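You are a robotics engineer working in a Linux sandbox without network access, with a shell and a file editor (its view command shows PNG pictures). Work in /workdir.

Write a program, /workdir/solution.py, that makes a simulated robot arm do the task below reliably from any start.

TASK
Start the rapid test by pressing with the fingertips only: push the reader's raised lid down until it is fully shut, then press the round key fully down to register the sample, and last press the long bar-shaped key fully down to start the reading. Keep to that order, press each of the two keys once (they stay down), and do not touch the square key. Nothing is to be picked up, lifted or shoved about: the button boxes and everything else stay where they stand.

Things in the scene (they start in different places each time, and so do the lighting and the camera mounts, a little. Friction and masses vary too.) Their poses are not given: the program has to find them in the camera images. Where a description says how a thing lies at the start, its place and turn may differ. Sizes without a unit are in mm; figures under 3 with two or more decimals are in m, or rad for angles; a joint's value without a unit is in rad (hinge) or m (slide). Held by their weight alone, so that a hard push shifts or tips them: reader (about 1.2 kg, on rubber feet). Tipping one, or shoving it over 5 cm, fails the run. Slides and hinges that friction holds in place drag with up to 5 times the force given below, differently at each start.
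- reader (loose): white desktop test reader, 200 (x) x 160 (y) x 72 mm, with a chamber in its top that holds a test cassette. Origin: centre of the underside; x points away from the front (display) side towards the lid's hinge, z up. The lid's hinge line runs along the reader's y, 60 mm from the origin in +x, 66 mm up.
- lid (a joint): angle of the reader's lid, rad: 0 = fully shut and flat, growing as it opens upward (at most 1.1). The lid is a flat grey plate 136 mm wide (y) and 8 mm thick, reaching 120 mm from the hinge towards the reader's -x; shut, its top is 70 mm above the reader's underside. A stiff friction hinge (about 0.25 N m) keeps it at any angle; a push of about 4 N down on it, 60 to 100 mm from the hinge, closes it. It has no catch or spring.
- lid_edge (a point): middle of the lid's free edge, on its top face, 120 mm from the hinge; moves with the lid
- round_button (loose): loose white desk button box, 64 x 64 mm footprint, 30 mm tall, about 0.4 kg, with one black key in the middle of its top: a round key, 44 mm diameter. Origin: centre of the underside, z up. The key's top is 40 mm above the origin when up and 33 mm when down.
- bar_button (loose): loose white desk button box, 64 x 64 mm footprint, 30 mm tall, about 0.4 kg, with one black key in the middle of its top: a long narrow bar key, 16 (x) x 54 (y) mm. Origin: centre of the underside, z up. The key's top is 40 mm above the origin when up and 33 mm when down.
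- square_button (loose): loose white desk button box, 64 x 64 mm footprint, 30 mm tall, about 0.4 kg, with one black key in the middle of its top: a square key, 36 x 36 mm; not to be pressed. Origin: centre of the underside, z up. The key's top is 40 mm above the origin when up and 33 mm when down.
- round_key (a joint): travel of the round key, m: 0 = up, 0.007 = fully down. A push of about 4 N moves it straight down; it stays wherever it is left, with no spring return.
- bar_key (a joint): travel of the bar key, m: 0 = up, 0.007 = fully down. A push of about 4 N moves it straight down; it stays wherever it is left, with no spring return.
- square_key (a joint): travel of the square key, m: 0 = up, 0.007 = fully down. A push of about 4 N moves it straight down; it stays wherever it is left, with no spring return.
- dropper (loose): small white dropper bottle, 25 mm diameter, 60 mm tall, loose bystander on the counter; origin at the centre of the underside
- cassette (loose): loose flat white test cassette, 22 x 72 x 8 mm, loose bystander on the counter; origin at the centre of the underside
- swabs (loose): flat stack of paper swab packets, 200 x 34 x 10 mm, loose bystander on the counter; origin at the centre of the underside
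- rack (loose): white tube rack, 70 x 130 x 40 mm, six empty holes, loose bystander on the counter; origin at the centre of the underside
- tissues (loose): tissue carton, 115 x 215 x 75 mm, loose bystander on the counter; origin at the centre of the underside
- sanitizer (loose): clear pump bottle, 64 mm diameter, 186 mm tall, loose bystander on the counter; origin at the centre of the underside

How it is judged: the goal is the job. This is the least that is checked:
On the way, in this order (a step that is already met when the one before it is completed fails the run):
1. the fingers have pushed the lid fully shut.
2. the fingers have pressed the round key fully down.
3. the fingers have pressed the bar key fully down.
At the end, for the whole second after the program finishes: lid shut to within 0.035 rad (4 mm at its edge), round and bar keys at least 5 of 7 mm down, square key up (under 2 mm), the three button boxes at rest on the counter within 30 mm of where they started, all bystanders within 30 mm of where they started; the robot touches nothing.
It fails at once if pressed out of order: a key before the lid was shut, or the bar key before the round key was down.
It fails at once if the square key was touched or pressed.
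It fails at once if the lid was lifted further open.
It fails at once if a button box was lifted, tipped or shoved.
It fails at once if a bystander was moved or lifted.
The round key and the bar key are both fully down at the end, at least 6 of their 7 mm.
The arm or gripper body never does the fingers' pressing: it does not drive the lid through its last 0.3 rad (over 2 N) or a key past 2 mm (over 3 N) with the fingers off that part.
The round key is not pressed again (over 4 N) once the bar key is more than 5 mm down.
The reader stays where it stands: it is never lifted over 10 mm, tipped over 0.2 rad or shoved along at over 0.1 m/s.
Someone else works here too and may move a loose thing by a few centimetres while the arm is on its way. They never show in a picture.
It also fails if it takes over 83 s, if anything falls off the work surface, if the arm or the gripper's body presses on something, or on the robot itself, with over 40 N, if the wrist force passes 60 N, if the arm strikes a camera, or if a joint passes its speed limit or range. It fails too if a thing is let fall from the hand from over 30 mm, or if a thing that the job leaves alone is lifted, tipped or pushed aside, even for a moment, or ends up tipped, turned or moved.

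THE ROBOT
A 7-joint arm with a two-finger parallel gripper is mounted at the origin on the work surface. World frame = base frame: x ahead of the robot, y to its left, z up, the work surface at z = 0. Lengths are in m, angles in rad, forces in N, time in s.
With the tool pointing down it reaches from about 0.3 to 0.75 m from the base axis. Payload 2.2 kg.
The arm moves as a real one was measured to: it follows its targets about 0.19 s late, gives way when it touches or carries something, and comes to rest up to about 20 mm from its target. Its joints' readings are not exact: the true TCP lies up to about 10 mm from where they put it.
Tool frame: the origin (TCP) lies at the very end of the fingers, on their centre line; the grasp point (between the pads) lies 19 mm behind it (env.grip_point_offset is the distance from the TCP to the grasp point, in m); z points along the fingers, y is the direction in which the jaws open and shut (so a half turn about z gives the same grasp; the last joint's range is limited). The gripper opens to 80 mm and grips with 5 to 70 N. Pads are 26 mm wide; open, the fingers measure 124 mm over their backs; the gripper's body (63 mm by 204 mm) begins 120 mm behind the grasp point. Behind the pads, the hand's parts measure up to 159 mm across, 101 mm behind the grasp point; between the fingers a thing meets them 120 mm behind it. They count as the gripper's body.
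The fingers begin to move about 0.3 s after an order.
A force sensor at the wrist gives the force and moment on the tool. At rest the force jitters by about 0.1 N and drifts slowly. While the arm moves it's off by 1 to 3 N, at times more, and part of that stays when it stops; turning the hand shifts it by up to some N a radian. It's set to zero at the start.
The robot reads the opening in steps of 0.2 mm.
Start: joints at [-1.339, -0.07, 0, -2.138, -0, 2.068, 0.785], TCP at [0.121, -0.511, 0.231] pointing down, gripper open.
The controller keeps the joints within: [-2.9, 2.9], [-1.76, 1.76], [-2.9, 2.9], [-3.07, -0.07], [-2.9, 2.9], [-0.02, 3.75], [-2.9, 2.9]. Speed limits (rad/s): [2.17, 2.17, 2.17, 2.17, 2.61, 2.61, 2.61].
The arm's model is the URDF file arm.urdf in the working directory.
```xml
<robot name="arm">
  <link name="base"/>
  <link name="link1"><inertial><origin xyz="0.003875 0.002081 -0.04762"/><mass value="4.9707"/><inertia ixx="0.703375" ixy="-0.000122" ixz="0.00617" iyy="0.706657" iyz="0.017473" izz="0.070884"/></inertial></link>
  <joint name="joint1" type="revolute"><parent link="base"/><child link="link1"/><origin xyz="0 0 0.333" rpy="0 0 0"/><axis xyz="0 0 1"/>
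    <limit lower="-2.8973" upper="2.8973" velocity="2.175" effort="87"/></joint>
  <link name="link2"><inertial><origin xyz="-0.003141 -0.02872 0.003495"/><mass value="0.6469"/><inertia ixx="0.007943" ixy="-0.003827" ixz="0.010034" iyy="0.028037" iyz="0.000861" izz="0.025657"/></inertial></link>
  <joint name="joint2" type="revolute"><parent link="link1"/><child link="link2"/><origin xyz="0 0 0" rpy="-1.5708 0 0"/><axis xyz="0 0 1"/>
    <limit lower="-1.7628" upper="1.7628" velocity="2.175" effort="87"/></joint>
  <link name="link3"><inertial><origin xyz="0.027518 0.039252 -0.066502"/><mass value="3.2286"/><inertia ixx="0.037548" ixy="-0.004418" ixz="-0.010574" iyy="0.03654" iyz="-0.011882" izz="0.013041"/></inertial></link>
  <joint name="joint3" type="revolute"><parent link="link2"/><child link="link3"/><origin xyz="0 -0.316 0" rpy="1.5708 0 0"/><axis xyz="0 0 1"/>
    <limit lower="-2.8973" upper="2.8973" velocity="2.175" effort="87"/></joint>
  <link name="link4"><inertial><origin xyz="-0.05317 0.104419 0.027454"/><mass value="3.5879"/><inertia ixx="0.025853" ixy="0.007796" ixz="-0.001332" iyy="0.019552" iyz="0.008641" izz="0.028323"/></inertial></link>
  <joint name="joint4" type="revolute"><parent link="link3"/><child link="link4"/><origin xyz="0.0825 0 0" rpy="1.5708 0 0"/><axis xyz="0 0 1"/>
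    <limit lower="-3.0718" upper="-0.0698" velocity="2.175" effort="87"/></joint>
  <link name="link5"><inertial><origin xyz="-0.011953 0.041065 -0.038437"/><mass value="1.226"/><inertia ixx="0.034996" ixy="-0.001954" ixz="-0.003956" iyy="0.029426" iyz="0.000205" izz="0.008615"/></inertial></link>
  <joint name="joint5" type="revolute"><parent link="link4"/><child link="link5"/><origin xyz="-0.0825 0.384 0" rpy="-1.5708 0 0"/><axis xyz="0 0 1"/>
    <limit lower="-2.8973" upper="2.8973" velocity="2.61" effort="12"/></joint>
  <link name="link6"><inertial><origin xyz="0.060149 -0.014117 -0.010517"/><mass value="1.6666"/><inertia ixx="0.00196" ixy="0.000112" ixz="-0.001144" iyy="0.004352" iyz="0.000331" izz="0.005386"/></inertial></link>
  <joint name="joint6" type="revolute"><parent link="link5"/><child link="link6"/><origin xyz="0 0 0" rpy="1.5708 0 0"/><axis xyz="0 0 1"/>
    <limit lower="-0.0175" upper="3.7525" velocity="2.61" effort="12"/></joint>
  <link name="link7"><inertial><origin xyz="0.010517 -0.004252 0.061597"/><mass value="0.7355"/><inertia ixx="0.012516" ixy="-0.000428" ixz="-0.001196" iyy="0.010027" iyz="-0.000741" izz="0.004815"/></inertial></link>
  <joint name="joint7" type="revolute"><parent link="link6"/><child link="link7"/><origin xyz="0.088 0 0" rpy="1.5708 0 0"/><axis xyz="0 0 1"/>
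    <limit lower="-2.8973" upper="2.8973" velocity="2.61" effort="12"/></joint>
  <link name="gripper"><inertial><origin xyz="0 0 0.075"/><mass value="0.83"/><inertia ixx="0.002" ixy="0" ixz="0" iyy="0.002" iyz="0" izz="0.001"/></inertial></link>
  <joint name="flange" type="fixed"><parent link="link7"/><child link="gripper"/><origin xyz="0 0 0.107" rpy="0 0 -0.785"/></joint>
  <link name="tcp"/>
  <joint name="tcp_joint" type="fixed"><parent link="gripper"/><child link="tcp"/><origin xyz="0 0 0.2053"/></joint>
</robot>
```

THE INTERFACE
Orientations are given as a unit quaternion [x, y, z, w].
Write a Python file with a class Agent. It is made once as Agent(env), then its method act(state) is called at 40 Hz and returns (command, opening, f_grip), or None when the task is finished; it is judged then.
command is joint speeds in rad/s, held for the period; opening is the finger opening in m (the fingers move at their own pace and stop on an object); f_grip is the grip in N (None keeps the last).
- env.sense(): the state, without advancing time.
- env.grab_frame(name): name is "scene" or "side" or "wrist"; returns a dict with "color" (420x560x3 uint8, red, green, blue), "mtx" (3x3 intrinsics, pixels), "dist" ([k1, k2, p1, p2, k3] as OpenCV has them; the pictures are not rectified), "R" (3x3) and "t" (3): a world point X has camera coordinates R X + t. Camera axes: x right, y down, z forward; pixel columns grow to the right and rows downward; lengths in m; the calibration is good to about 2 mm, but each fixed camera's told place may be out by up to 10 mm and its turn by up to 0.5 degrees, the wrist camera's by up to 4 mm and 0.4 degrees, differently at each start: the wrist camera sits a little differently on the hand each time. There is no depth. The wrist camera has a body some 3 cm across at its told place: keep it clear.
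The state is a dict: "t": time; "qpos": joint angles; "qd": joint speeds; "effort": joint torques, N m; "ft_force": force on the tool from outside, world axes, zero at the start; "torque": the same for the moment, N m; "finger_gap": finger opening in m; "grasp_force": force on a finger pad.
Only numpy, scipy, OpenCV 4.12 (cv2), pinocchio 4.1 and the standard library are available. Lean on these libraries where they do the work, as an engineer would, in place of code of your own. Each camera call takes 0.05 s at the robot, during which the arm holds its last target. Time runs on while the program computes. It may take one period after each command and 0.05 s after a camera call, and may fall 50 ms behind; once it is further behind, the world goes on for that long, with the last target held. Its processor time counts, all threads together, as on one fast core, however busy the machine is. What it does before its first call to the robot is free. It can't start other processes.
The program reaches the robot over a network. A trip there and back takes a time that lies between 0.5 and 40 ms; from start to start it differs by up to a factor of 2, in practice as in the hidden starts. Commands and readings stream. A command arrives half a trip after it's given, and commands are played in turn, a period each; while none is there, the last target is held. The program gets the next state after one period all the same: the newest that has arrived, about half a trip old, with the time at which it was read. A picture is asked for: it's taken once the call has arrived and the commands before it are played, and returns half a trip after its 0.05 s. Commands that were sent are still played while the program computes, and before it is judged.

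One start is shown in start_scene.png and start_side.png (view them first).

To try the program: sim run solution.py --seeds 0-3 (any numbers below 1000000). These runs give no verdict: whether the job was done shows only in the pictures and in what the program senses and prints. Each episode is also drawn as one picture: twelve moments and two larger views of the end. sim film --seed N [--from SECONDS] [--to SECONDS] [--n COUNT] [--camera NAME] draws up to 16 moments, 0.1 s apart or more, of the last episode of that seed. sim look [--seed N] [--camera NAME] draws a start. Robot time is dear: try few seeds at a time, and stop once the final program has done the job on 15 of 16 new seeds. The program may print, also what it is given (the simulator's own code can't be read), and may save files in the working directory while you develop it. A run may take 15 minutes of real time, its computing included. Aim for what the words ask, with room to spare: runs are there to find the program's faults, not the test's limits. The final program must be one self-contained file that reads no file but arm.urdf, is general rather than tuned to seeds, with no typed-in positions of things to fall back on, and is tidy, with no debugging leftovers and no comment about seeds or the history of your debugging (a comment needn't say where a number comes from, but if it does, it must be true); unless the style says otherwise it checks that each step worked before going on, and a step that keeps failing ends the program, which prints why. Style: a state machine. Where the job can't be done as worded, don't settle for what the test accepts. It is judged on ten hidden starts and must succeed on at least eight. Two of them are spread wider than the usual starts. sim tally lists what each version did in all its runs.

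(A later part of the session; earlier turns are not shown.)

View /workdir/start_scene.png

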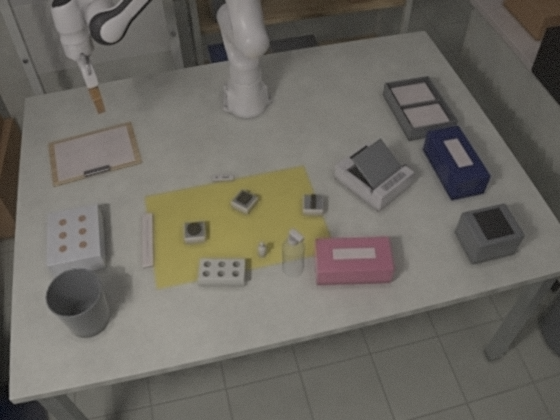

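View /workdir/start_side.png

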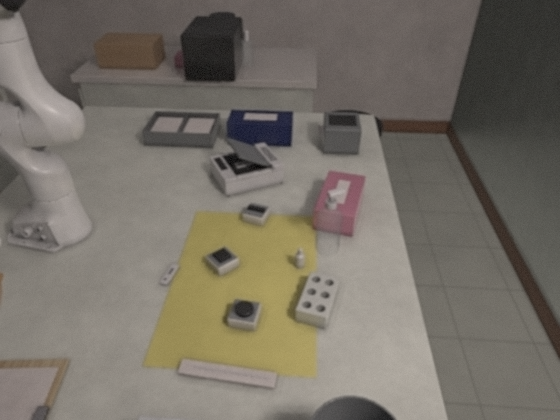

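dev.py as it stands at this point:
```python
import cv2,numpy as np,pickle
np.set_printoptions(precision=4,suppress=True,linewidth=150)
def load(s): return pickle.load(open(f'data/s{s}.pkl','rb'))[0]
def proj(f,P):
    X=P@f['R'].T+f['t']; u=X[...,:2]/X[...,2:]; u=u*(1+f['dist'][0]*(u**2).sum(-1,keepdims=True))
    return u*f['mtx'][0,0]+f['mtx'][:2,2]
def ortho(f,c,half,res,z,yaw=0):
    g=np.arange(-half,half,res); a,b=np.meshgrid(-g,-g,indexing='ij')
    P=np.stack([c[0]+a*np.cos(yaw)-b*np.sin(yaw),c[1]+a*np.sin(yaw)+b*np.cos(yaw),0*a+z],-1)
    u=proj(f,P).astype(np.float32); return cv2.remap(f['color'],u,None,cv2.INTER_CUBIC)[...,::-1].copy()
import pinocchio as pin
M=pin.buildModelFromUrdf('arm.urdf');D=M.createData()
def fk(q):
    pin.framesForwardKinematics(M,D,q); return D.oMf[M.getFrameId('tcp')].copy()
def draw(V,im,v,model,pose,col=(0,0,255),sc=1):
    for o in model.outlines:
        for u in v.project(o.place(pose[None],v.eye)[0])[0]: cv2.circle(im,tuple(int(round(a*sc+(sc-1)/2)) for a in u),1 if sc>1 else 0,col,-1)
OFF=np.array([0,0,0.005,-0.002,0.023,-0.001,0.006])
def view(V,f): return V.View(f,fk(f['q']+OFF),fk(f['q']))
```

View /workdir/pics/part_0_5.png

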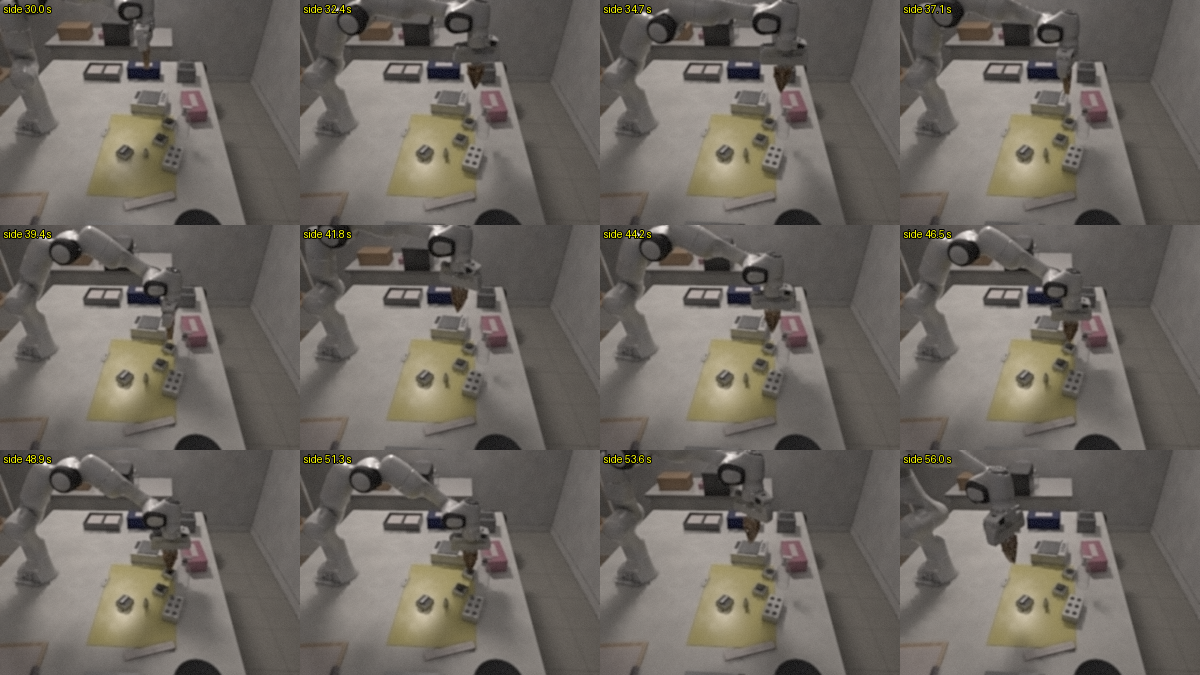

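```bash
cd /workdir; sim run solution.py --seeds 100-107 | tee f1.txt | cut -c1-200
```

```text
seed 100: ran (47.69 s, 4.56 s of it while the program computed)
  peaks (forces smoothed over 0.04 s; joint_speed as a share of its limit): {'wrist_N': 26.94, 'joint_speed': 0.59}
  printed:
      9.9 s  found reader at [0.564 0.185] (match 0.80), round at [0.544 0.016] (match 0.78), bar at [ 0.53  -0.298] (match 0.79), square at [ 0.438 -0.226] (match 0.74)
     22.7 s  lid pushed down from 0.79 rad, stopped -0.2 mm from shut
     24.5 s  lid seen at 0.01 rad (match 0.85)
     33.1 s  round key gave 8.5 mm, stopped [ 0.1 -0.2 -0.4] mm from fully down
     44.3 s  bar key gave 9.0 mm, stopped [-0.1 -0.1 -0.7] mm from fully down
     46.4 s  done: lid shut, round key and bar key pressed
seed 101: ran (45.51 s, 3.98 s of it while the program computed)
  peaks (forces smoothed over 0.04 s; joint_speed as a share of its limit): {'wrist_N': 27.15, 'joint_speed': 0.66}
  printed:
      9.9 s  found reader at [0.473 0.264] (match 0.75), round at [ 0.671 -0.202] (match 0.82), bar at [0.465 0.024] (match 0.65), square at [ 0.528 -0.253] (match 0.65)
     20.4 s  lid pushed down from 0.58 rad, stopped -0.3 mm from shut
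     22.3 s  lid seen at 0.04 rad (match 0.83)
     32.1 s  round key gave 8.8 mm, stopped [ 0.7 -0.3  0.2] mm from fully down
     42.2 s  bar key gave 9.2 mm, stopped [-0.3 -0.  -1.4] mm from fully down
     44.2 s  done: lid shut, round key and bar key pressed
seed 102: ran (50.55 s, 4.38 s of it while the program computed)
  peaks (forces smoothed over 0.04 s; joint_speed as a share of its limit): {'wrist_N': 27.66, 'joint_speed': 0.55}; upsets: ['reader was moved 26 mm at 14.8 s']
  printed:
      9.4 s  found reader at [0.495 0.326] (match 0.81), round at [ 0.439 -0.155] (match 0.84), bar at [ 0.648 -0.003] (match 0.71), square at [ 0.586 -0.39 ] (match 0.70)
     15.6 s  reader has been moved by 26 mm
     15.6 s  PUSH_LID failed: the reader has been moved
     24.4 s  lid pushed down from 0.67 rad, stopped -0.3 mm from shut
     26.3 s  lid seen at -0.01 rad (match 0.83)
     36.4 s  round key gave 8.4 mm, stopped [ 1.3 -0.9 -0.7] mm from fully down
     47.2 s  bar key gave 9.0 mm, stopped [ 0.1 -0.8 -0.6] mm from fully down
     49.2 s  done: lid shut, round key and bar key pressed
seed 103: ran (48.82 s, 3.8 s of it while the program computed)
  peaks (forces smoothed over 0.04 s; joint_speed as a share of its limit): {'wrist_N': 27.3, 'joint_speed': 0.47}; upsets: ['reader was moved 18 mm at 13.8 s']
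  printed:
      9.9 s  found reader at [0.461 0.334] (match 0.84), round at [ 0.369 -0.39 ] (match 0.86), bar at [ 0.51 -0.02] (match 0.55), square at [ 0.43  -0.101] (match 0.77)
     14.7 s  reader has been moved by 17 mm
     21.6 s  lid pushed down from 0.74 rad, stopped -0.3 mm from shut
     23.4 s  lid seen at 0.02 rad (match 0.82)
     34.2 s  round key gave 8.6 mm, stopped [ 0.6 -1.2 -0.4] mm from fully down
     45.5 s  bar key gave 8.9 mm, stopped [ 1.5  0.1 -1.1] mm from fully down
     47.5 s  done: lid shut, round key and bar key pressed
seed 104: ran (45.97 s, 2.88 s of it while the program computed)
  peaks (forces smoothed over 0.04 s; joint_speed as a share of its limit): {'wrist_N': 27.29, 'joint_speed': 0.45}
  printed:
      9.4 s  found reader at [0.591 0.245] (match 0.79), round at [ 0.503 -0.202] (match 0.80), bar at [ 0.613 -0.176] (match 0.81), square at [0.641 0.022] (match 0.83)
     20.0 s  lid pushed down from 0.61 rad, stopped -0.0 mm from shut
     22.0 s  lid seen at 0.08 rad (match 0.80)
     31.6 s  round key gave 8.7 mm, stopped [-0.1 -0.3 -0.5] mm from fully down
     42.6 s  bar key gave 9.6 mm, stopped [-2.7  0.4 -0.9] mm from fully down
     44.7 s  done: lid shut, round key and bar key pressed
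seed 105: ran (49.29 s, 3.83 s of it while the program computed)
  peaks (forces smoothed over 0.04 s; joint_speed as a share of its limit): {'wrist_N': 26.57, 'joint_speed': 0.59}; upsets: ['reader was moved 29 mm at 14.9 s']
  printed:
      9.9 s  found reader at [0.564 0.268] (match 0.64), round at [ 0.565 -0.39 ] (match 0.75), bar at [ 0.568 -0.264] (match 0.64), square at [0.433 0.088] (match 0.61)
     15.4 s  reader has been moved by 29 mm
     15.4 s  PUSH_LID failed: the reader has been moved
     23.6 s  lid pushed down from 0.64 rad, stopped +0.0 mm from shut
     25.5 s  lid seen at 0.03 rad (match 0.81)
     36.1 s  round key gave 8.8 mm, stopped [-0.4  0.2  0. ] mm from fully down
     45.9 s  bar key gave 9.1 mm, stopped [-0.9 -0.4 -0.7] mm from fully down
     48.0 s  done: lid shut, round key and bar key pressed
seed 106: ran (46.65 s, 3.51 s of it while the program computed)
  peaks (forces smoothed over 0.04 s; joint_speed as a share of its limit): {'wrist_N': 27.17, 'joint_speed': 0.6}
  printed:
      9.9 s  found reader at [0.499 0.315] (match 0.77), round at [ 0.478 -0.031] (match 0.70), bar at [ 0.418 -0.219] (match 0.76), square at [0.48  0.095] (match 0.60)
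     21.7 s  lid pushed down from 0.77 rad, stopped -0.2 mm from shut
     23.6 s  lid seen at 0.05 rad (match 0.81)
     32.6 s  round key gave 8.5 mm, stopped [-0.2 -0.4 -0.7] mm from fully down
     43.4 s  bar key gave 9.0 mm, stopped [ 1.  -0.6 -1.2] mm from fully down
     45.4 s  done: lid shut, round key and bar key pressed
seed 107: ran (45.66 s, 3.73 s of it while the program computed)
  peaks (forces smoothed over 0.04 s; joint_speed as a share of its limit): {'wrist_N': 27.75, 'joint_speed': 0.54}
  printed:
      9.4 s  found reader at [0.495 0.22 ] (match 0.79), round at [ 0.618 -0.226] (match 0.81), bar at [ 0.409 -0.21 ] (match 0.71), square at [0.566 0.022] (match 0.83)
     20.2 s  lid pushed down from 0.64 rad, stopped -0.4 mm from shut
     22.1 s  lid seen at -0.00 rad (match 0.80)
     31.9 s  round key gave 8.8 mm, stopped [ 0.7 -0.5 -0. ] mm from fully down
     42.4 s  bar key gave 8.6 mm, stopped [-1.4  1.4 -1.2] mm from fully down
     44.4 s  done: lid shut, round key and bar key pressed
seed 100 drawn, picture: /workdir/pics/film_33_100.png
seed 101 drawn, picture: /workdir/pics/film_33_101.png
seed 102 drawn, picture: /workdir/pics/film_33_102.png
seed 103 drawn, picture: /workdir/pics/film_33_103.png
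seed 104 drawn, picture: /workdir/pics/film_33_104.png
seed 105 drawn, picture: /workdir/pics/film_33_105.png
seed 106 drawn, picture: /workdir/pics/film_33_106.png
seed 107 drawn, picture: /workdir/pics/film_33_107.png
8 run
```

```bash
cd /workdir; sim run solution.py --seeds 108-115 | tee f2.txt | cut -c1-200; python3 -c "
from dev import *
for s,t in ((20,12.9),(23,14.2),(24,13.1)):
    fr,L,P=pickle.load(open(f'data/r{s}.pkl','rb')); l=L[np.argmin(abs(L[:,0]-t))]; print(s,l[6:9],np.linalg.norm(l[6:9]-[*P['reader'][:2],.036]))"
```

```text
seed 108: ran (45.0 s, 3.02 s of it while the program computed)
  peaks (forces smoothed over 0.04 s; joint_speed as a share of its limit): {'wrist_N': 27.58, 'joint_speed': 0.45}; upsets: ['reader was moved 27 mm at 12.7 s']
  printed:
      9.4 s  found reader at [0.484 0.333] (match 0.85), round at [0.445 0.096] (match 0.82), bar at [ 0.416 -0.401] (match 0.83), square at [ 0.442 -0.104] (match 0.79)
     13.5 s  reader has been moved by 26 mm
     19.6 s  lid pushed down from 0.59 rad, stopped -0.3 mm from shut
     21.6 s  lid seen at 0.01 rad (match 0.81)
     30.0 s  round key gave 8.2 mm, stopped [-1.4 -0.6 -0.7] mm from fully down
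     41.6 s  bar key gave 9.1 mm, stopped [ 0.8 -1.  -0.9] mm from fully down
     43.7 s  done: lid shut, round key and bar key pressed
seed 109: ran (47.4 s, 3.16 s of it while the program computed)
  peaks (forces smoothed over 0.04 s; joint_speed as a share of its limit): {'wrist_N': 27.13, 'joint_speed': 0.55}
  printed:
      9.9 s  found reader at [0.447 0.28 ] (match 0.79), round at [ 0.69  -0.215] (match 0.83), bar at [ 0.541 -0.251] (match 0.70), square at [0.427 0.077] (match 0.72)
     21.0 s  lid pushed down from 0.67 rad, stopped -0.4 mm from shut
     22.9 s  lid seen at 0.02 rad (match 0.80)
     33.0 s  round key gave 8.9 mm, stopped [ 0.1 -0.2  0.2] mm from fully down
     44.0 s  bar key gave 9.0 mm, stopped [-2.2  1.1 -0.8] mm from fully down
     46.1 s  done: lid shut, round key and bar key pressed
seed 110: ran (44.64 s, 3.21 s of it while the program computed)
  peaks (forces smoothed over 0.04 s; joint_speed as a share of its limit): {'wrist_N': 27.03, 'joint_speed': 0.49}
  printed:
      9.4 s  found reader at [0.639 0.159] (match 0.80), round at [ 0.457 -0.112] (match 0.84), bar at [ 0.579 -0.033] (match 0.75), square at [ 0.66  -0.252] (match 0.68)
     19.8 s  lid pushed down from 0.57 rad, stopped +0.1 mm from shut
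     21.7 s  lid seen at 0.03 rad (match 0.78)
     30.5 s  round key gave 8.5 mm, stopped [-1.2  0.  -0.7] mm from fully down
     41.3 s  bar key gave 9.0 mm, stopped [-1.9  0.1 -1. ] mm from fully down
     43.3 s  done: lid shut, round key and bar key pressed
seed 111: ran (44.93 s, 2.8 s of it while the program computed)
  peaks (forces smoothed over 0.04 s; joint_speed as a share of its limit): {'wrist_N': 27.5, 'joint_speed': 0.48}
  printed:
      9.9 s  found reader at [0.498 0.265] (match 0.76), round at [ 0.564 -0.173] (match 0.68), bar at [ 0.397 -0.23 ] (match 0.49), square at [0.451 0.04 ] (match 0.61)
     20.1 s  lid pushed down from 0.71 rad, stopped -0.3 mm from shut
     21.9 s  lid seen at 0.04 rad (match 0.81)
     31.8 s  round key gave 8.7 mm, stopped [ 0.4 -0.4 -0.3] mm from fully down
     41.6 s  bar key gave 8.8 mm, stopped [ 1.3 -0.7 -1.2] mm from fully down
     43.6 s  done: lid shut, round key and bar key pressed
seed 112: ran (46.51 s, 3.36 s of it while the program computed)
  peaks (forces smoothed over 0.04 s; joint_speed as a share of its limit): {'wrist_N': 27.89, 'joint_speed': 0.58}
  printed:
      9.9 s  found reader at [0.457 0.33 ] (match 0.69), round at [0.619 0.018] (match 0.53), bar at [ 0.511 -0.176] (match 0.57), square at [ 0.497 -0.316] (match 0.64)
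     21.2 s  lid pushed down from 0.49 rad, stopped -0.3 mm from shut
     23.1 s  lid seen at -0.03 rad (match 0.84)
     32.6 s  round key gave 8.8 mm, stopped [ 1.  -0.1 -0.1] mm from fully down
     43.2 s  bar key gave 8.9 mm, stopped [ 1.4 -0.3 -1. ] mm from fully down
     45.2 s  done: lid shut, round key and bar key pressed
seed 113: ran (46.11 s, 3.02 s of it while the program computed)
  peaks (forces smoothed over 0.04 s; joint_speed as a share of its limit): {'wrist_N': 27.71, 'joint_speed': 0.43}
  printed:
      9.9 s  found reader at [0.502 0.284] (match 0.82), round at [ 0.607 -0.292] (match 0.80), bar at [ 0.574 -0.111] (match 0.73), square at [ 0.447 -0.247] (match 0.79)
     19.9 s  lid pushed down from 0.60 rad, stopped -0.2 mm from shut
     21.8 s  lid seen at -0.00 rad (match 0.82)
     32.0 s  round key gave 8.8 mm, stopped [ 0.5 -0.6  0. ] mm from fully down
     42.7 s  bar key gave 8.9 mm, stopped [-0.9 -0.  -0.8] mm from fully down
     44.8 s  done: lid shut, round key and bar key pressed
seed 114: ran (43.95 s, 3.3 s of it while the program computed)
  peaks (forces smoothed over 0.04 s; joint_speed as a share of its limit): {'wrist_N': 27.53, 'joint_speed': 0.57}
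  printed:
      9.4 s  found reader at [0.524 0.145] (match 0.81), round at [ 0.503 -0.01 ] (match 0.47), bar at [ 0.47  -0.114] (match 0.67), square at [ 0.492 -0.394] (match 0.86)
     20.3 s  lid pushed down from 0.66 rad, stopped -0.4 mm from shut
     22.2 s  lid seen at -0.02 rad (match 0.84)
     30.8 s  round key gave 8.6 mm, stopped [-0.6 -0.3 -0.6] mm from fully down
     40.6 s  bar key gave 8.8 mm, stopped [ 1.3 -0.6 -1.2] mm from fully down
     42.6 s  done: lid shut, round key and bar key pressed
seed 115: ran (43.81 s, 3.99 s of it while the program computed)
  peaks (forces smoothed over 0.04 s; joint_speed as a share of its limit): {'wrist_N': 28.62, 'joint_speed': 0.4}
  printed:
      9.4 s  found reader at [0.472 0.159] (match 0.78), round at [ 0.428 -0.117] (match 0.68), bar at [ 0.459 -0.   ] (match 0.60), square at [ 0.588 -0.184] (match 0.59)
     20.5 s  lid pushed down from 0.47 rad, stopped -0.5 mm from shut
     22.3 s  lid seen at -0.04 rad (match 0.84)
     31.1 s  round key gave 8.4 mm, stopped [-0.3 -0.3 -0.8] mm from fully down
     40.5 s  bar key gave 8.9 mm, stopped [-1.1  0.2 -1.2] mm from fully down
     42.5 s  done: lid shut, round key and bar key pressed
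seed 108 drawn, picture: /workdir/pics/film_41_108.png
seed 109 drawn, picture: /workdir/pics/film_41_109.png
seed 110 drawn, picture: /workdir/pics/film_41_110.png
seed 111 drawn, picture: /workdir/pics/film_41_111.png
seed 112 drawn, picture: /workdir/pics/film_41_112.png
seed 113 drawn, picture: /workdir/pics/film_41_113.png
seed 114 drawn, picture: /workdir/pics/film_41_114.png
seed 115 drawn, picture: /workdir/pics/film_41_115.png
8 run
20 [0.3994 0.1962 0.2546] 0.22699671998709026
23 [0.5483 0.1988 0.2572] 0.24631236493285757
24 [0.4115 0.2795 0.2547] 0.22404996983051076
```

```bash
cd /workdir; python3 -c "
import cv2,glob,numpy as np
for n,b in enumerate((100,108)):
    T=[]
    for s in range(b,b+8):
        im=cv2.imread(glob.glob(f'pics/film_*_{s}.png')[0]); t=cv2.resize(im[775:1075,720:1080],None,fx=1.35,fy=1.35,interpolation=cv2.INTER_CUBIC); w=cv2.resize(im[675:975,120:480],t.shape[1::-1]); cv2.putText(t,str(s),(5,25),0,.8,(0,0,255),2); T+=[t,w]
    cv2.imwrite(f'pics/e{n}.png',np.vstack([np.hstack(T[i:i+4]) for i in range(0,16,4)]))
"; sim tally; grep -n -i -E "seed|debug|pickle|open\(" solution.py; awk 'length>120' solution.py; wc -l solution.py
```

View /workdir/pics/e0.png

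View /workdir/pics/e1.png

```text
version 1, probe0.py: 1 runs, on seeds 1; peak wrist force 0 N, highest fall 0 mm, largest shift of a thing to be left alone 0 mm
version 2, probe1.py: 6 runs, on seeds 1-6; peak wrist force 2 N, highest fall 0 mm, largest shift of a thing to be left alone 0 mm
version 3, probe2.py: 6 runs, on seeds 7-12; peak wrist force 4 N, highest fall 0 mm, largest shift of a thing to be left alone 0 mm
version 4, dbg.py: 2 runs, on seeds 3-4; peak wrist force 30 N, highest fall 0 mm, largest shift of a thing to be left alone 8 mm
version 5, dbg.py: 3 runs, on seeds 4-6; peak wrist force 27 N, highest fall 0 mm, largest shift of a thing to be left alone 2 mm
version 6, dbg.py: 6 runs, on seeds 20-25; peak wrist force 28 N, highest fall 0 mm, largest shift of a thing to be left alone 1 mm
version 7, fault.py: 1 runs, on seeds 5; peak wrist force 28 N, highest fall 0 mm, largest shift of a thing to be left alone 2 mm
version 8, solution.py as it stands: 16 runs, on seeds 100-115; peak wrist force 29 N, highest fall 0 mm, largest shift of a thing to be left alone 3 mm
681 solution.py
```

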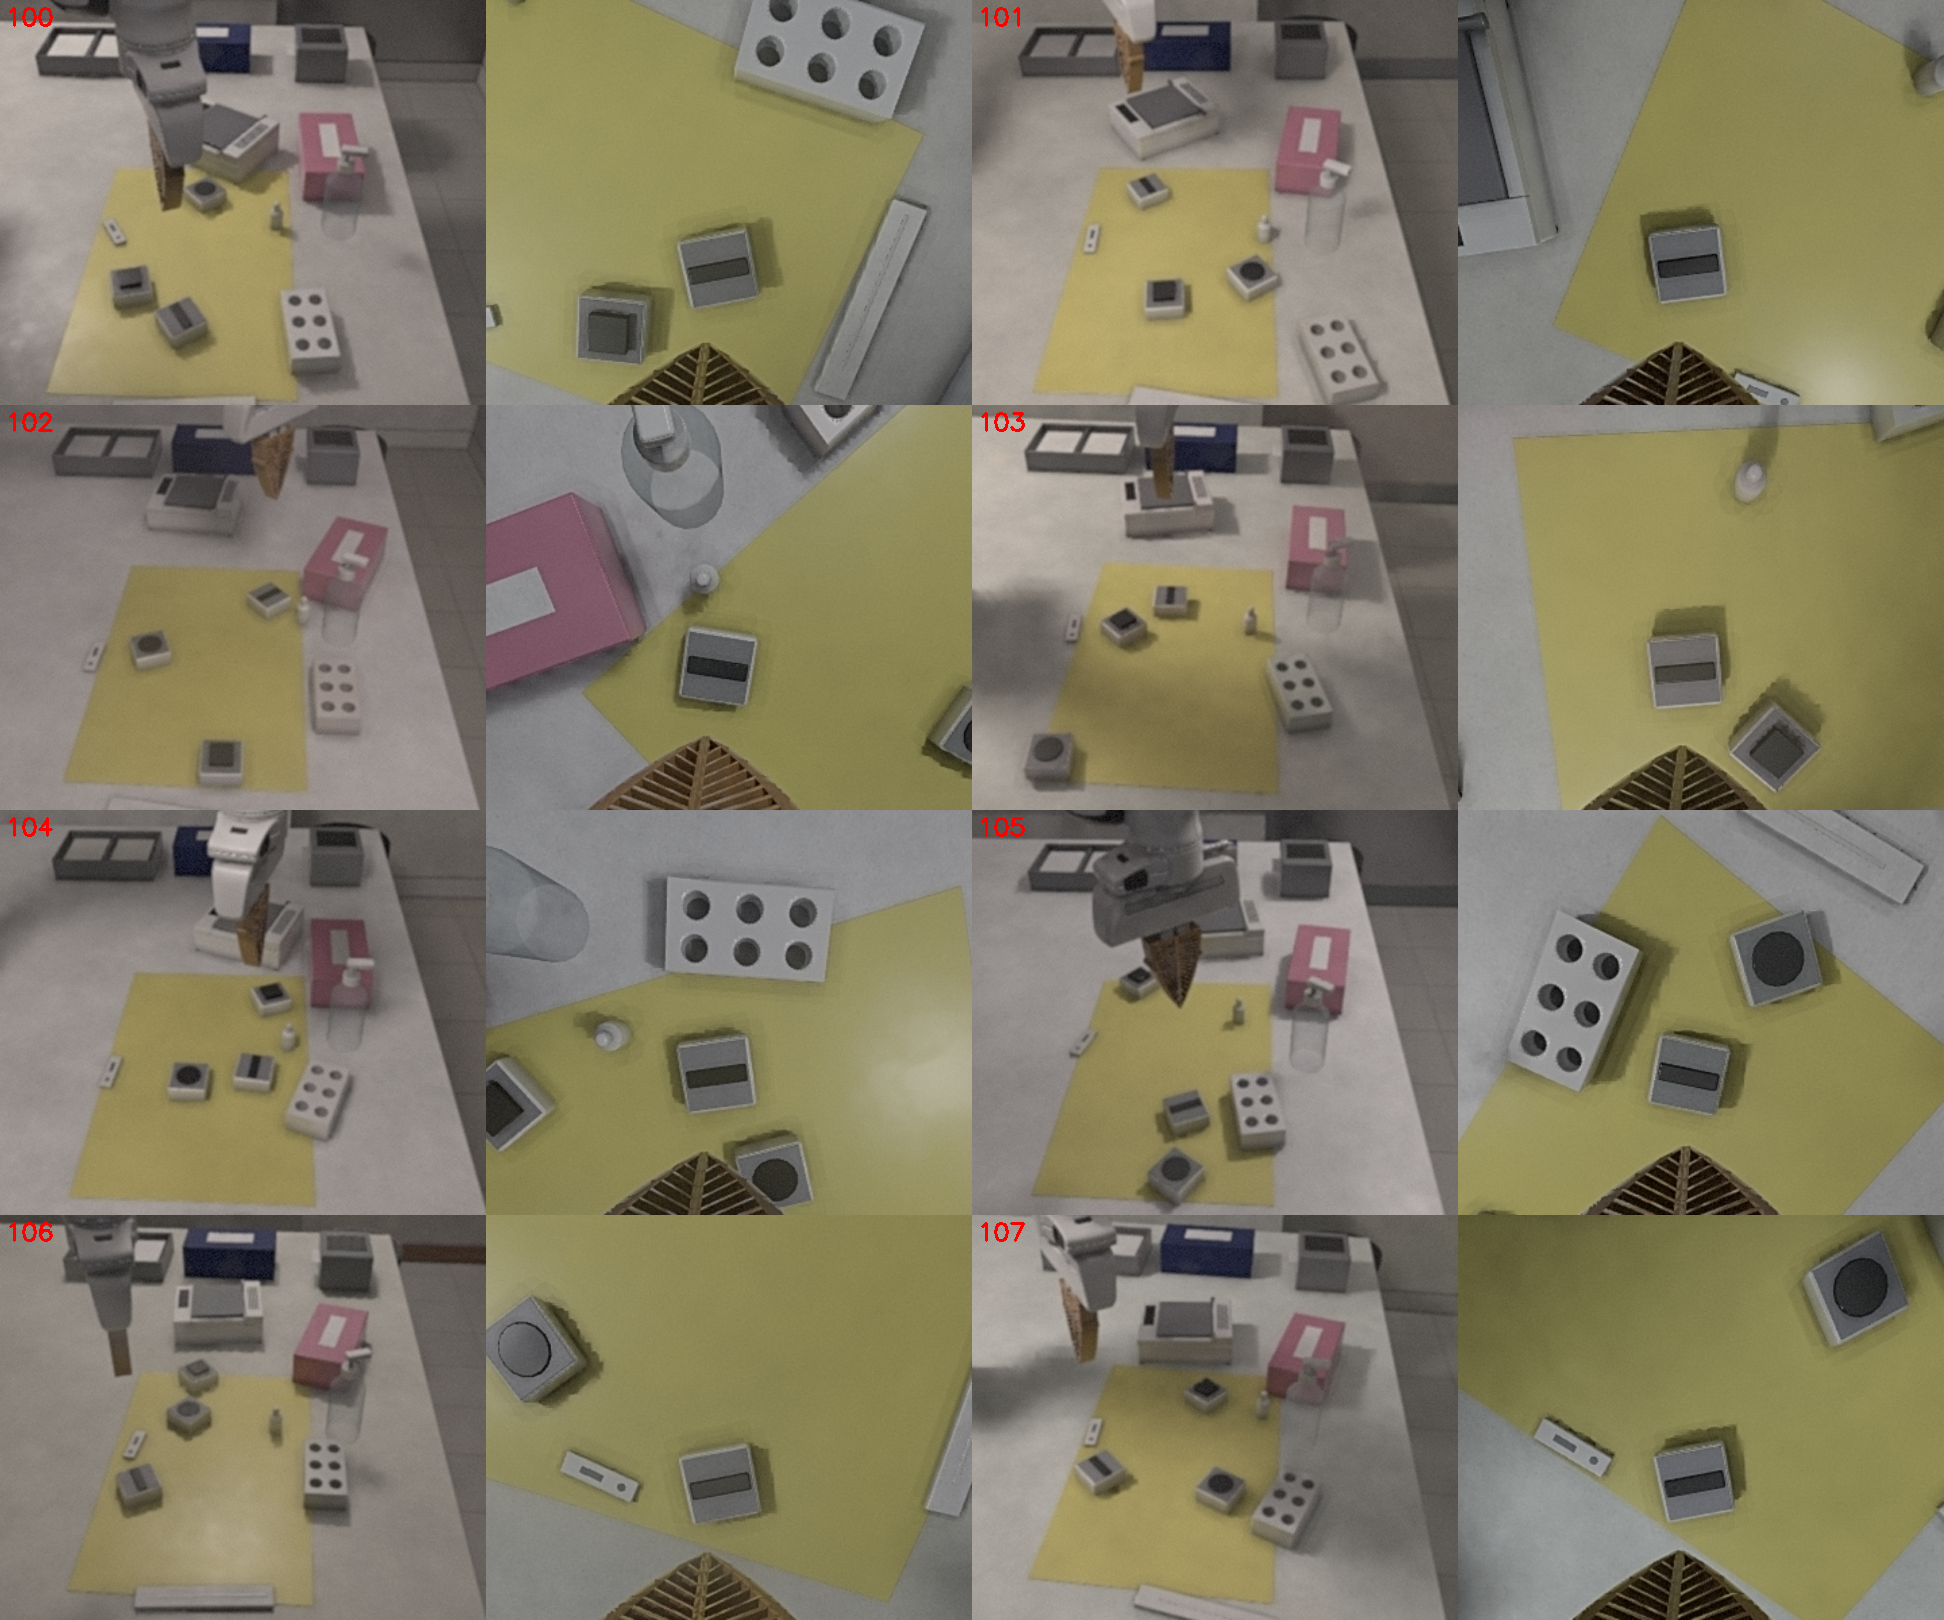

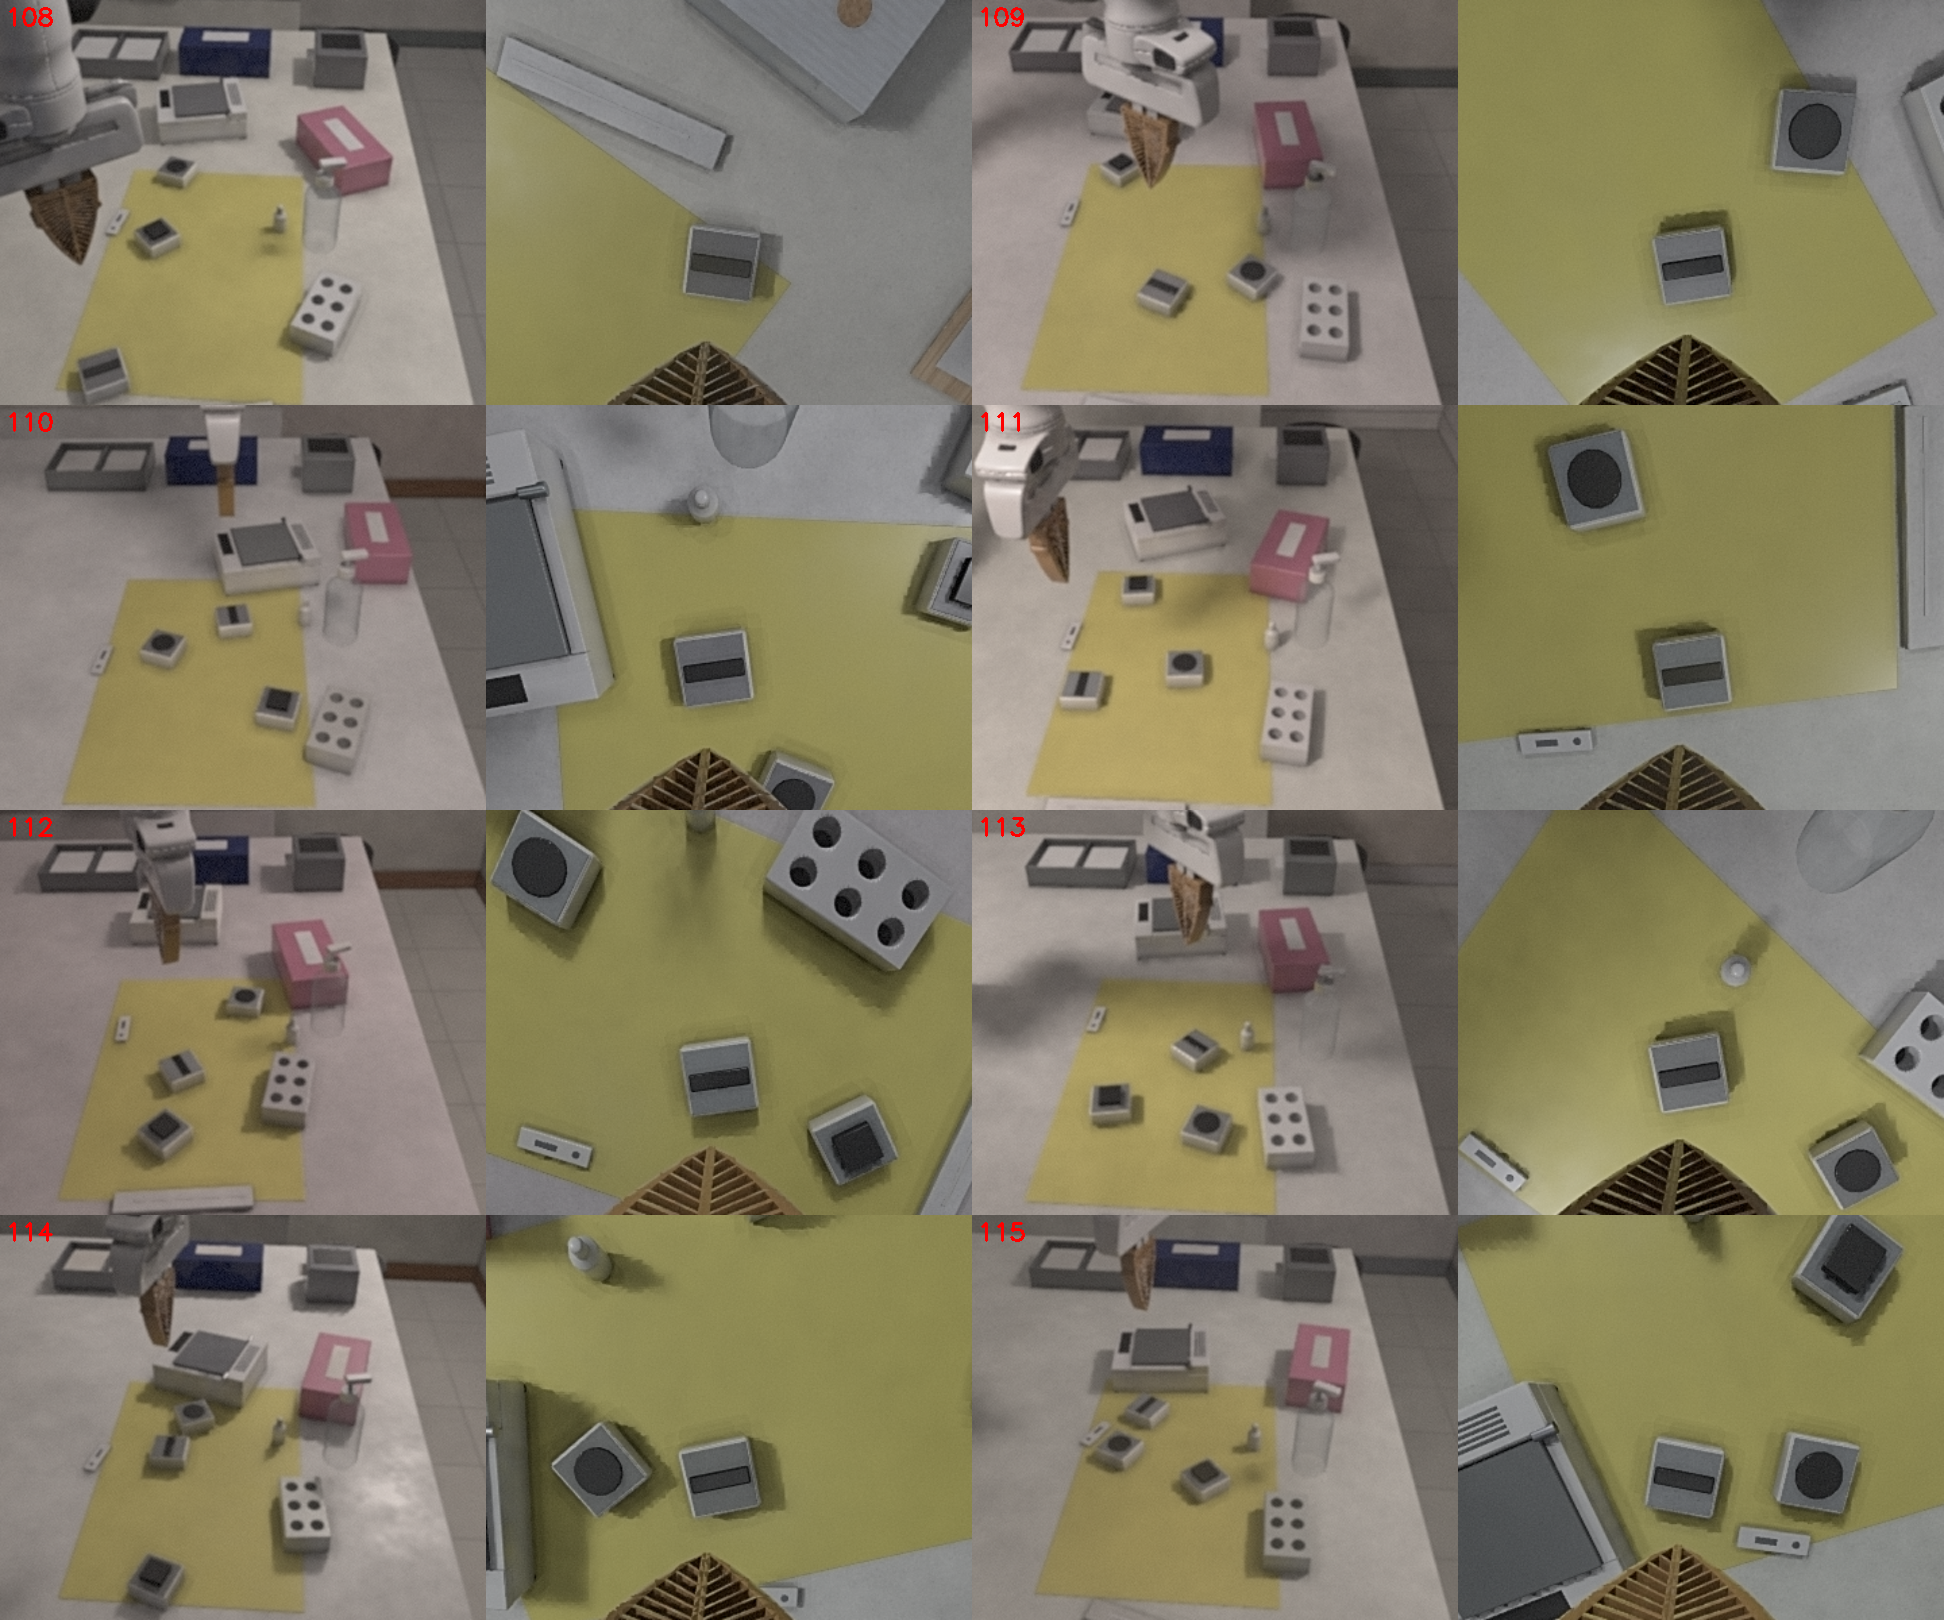

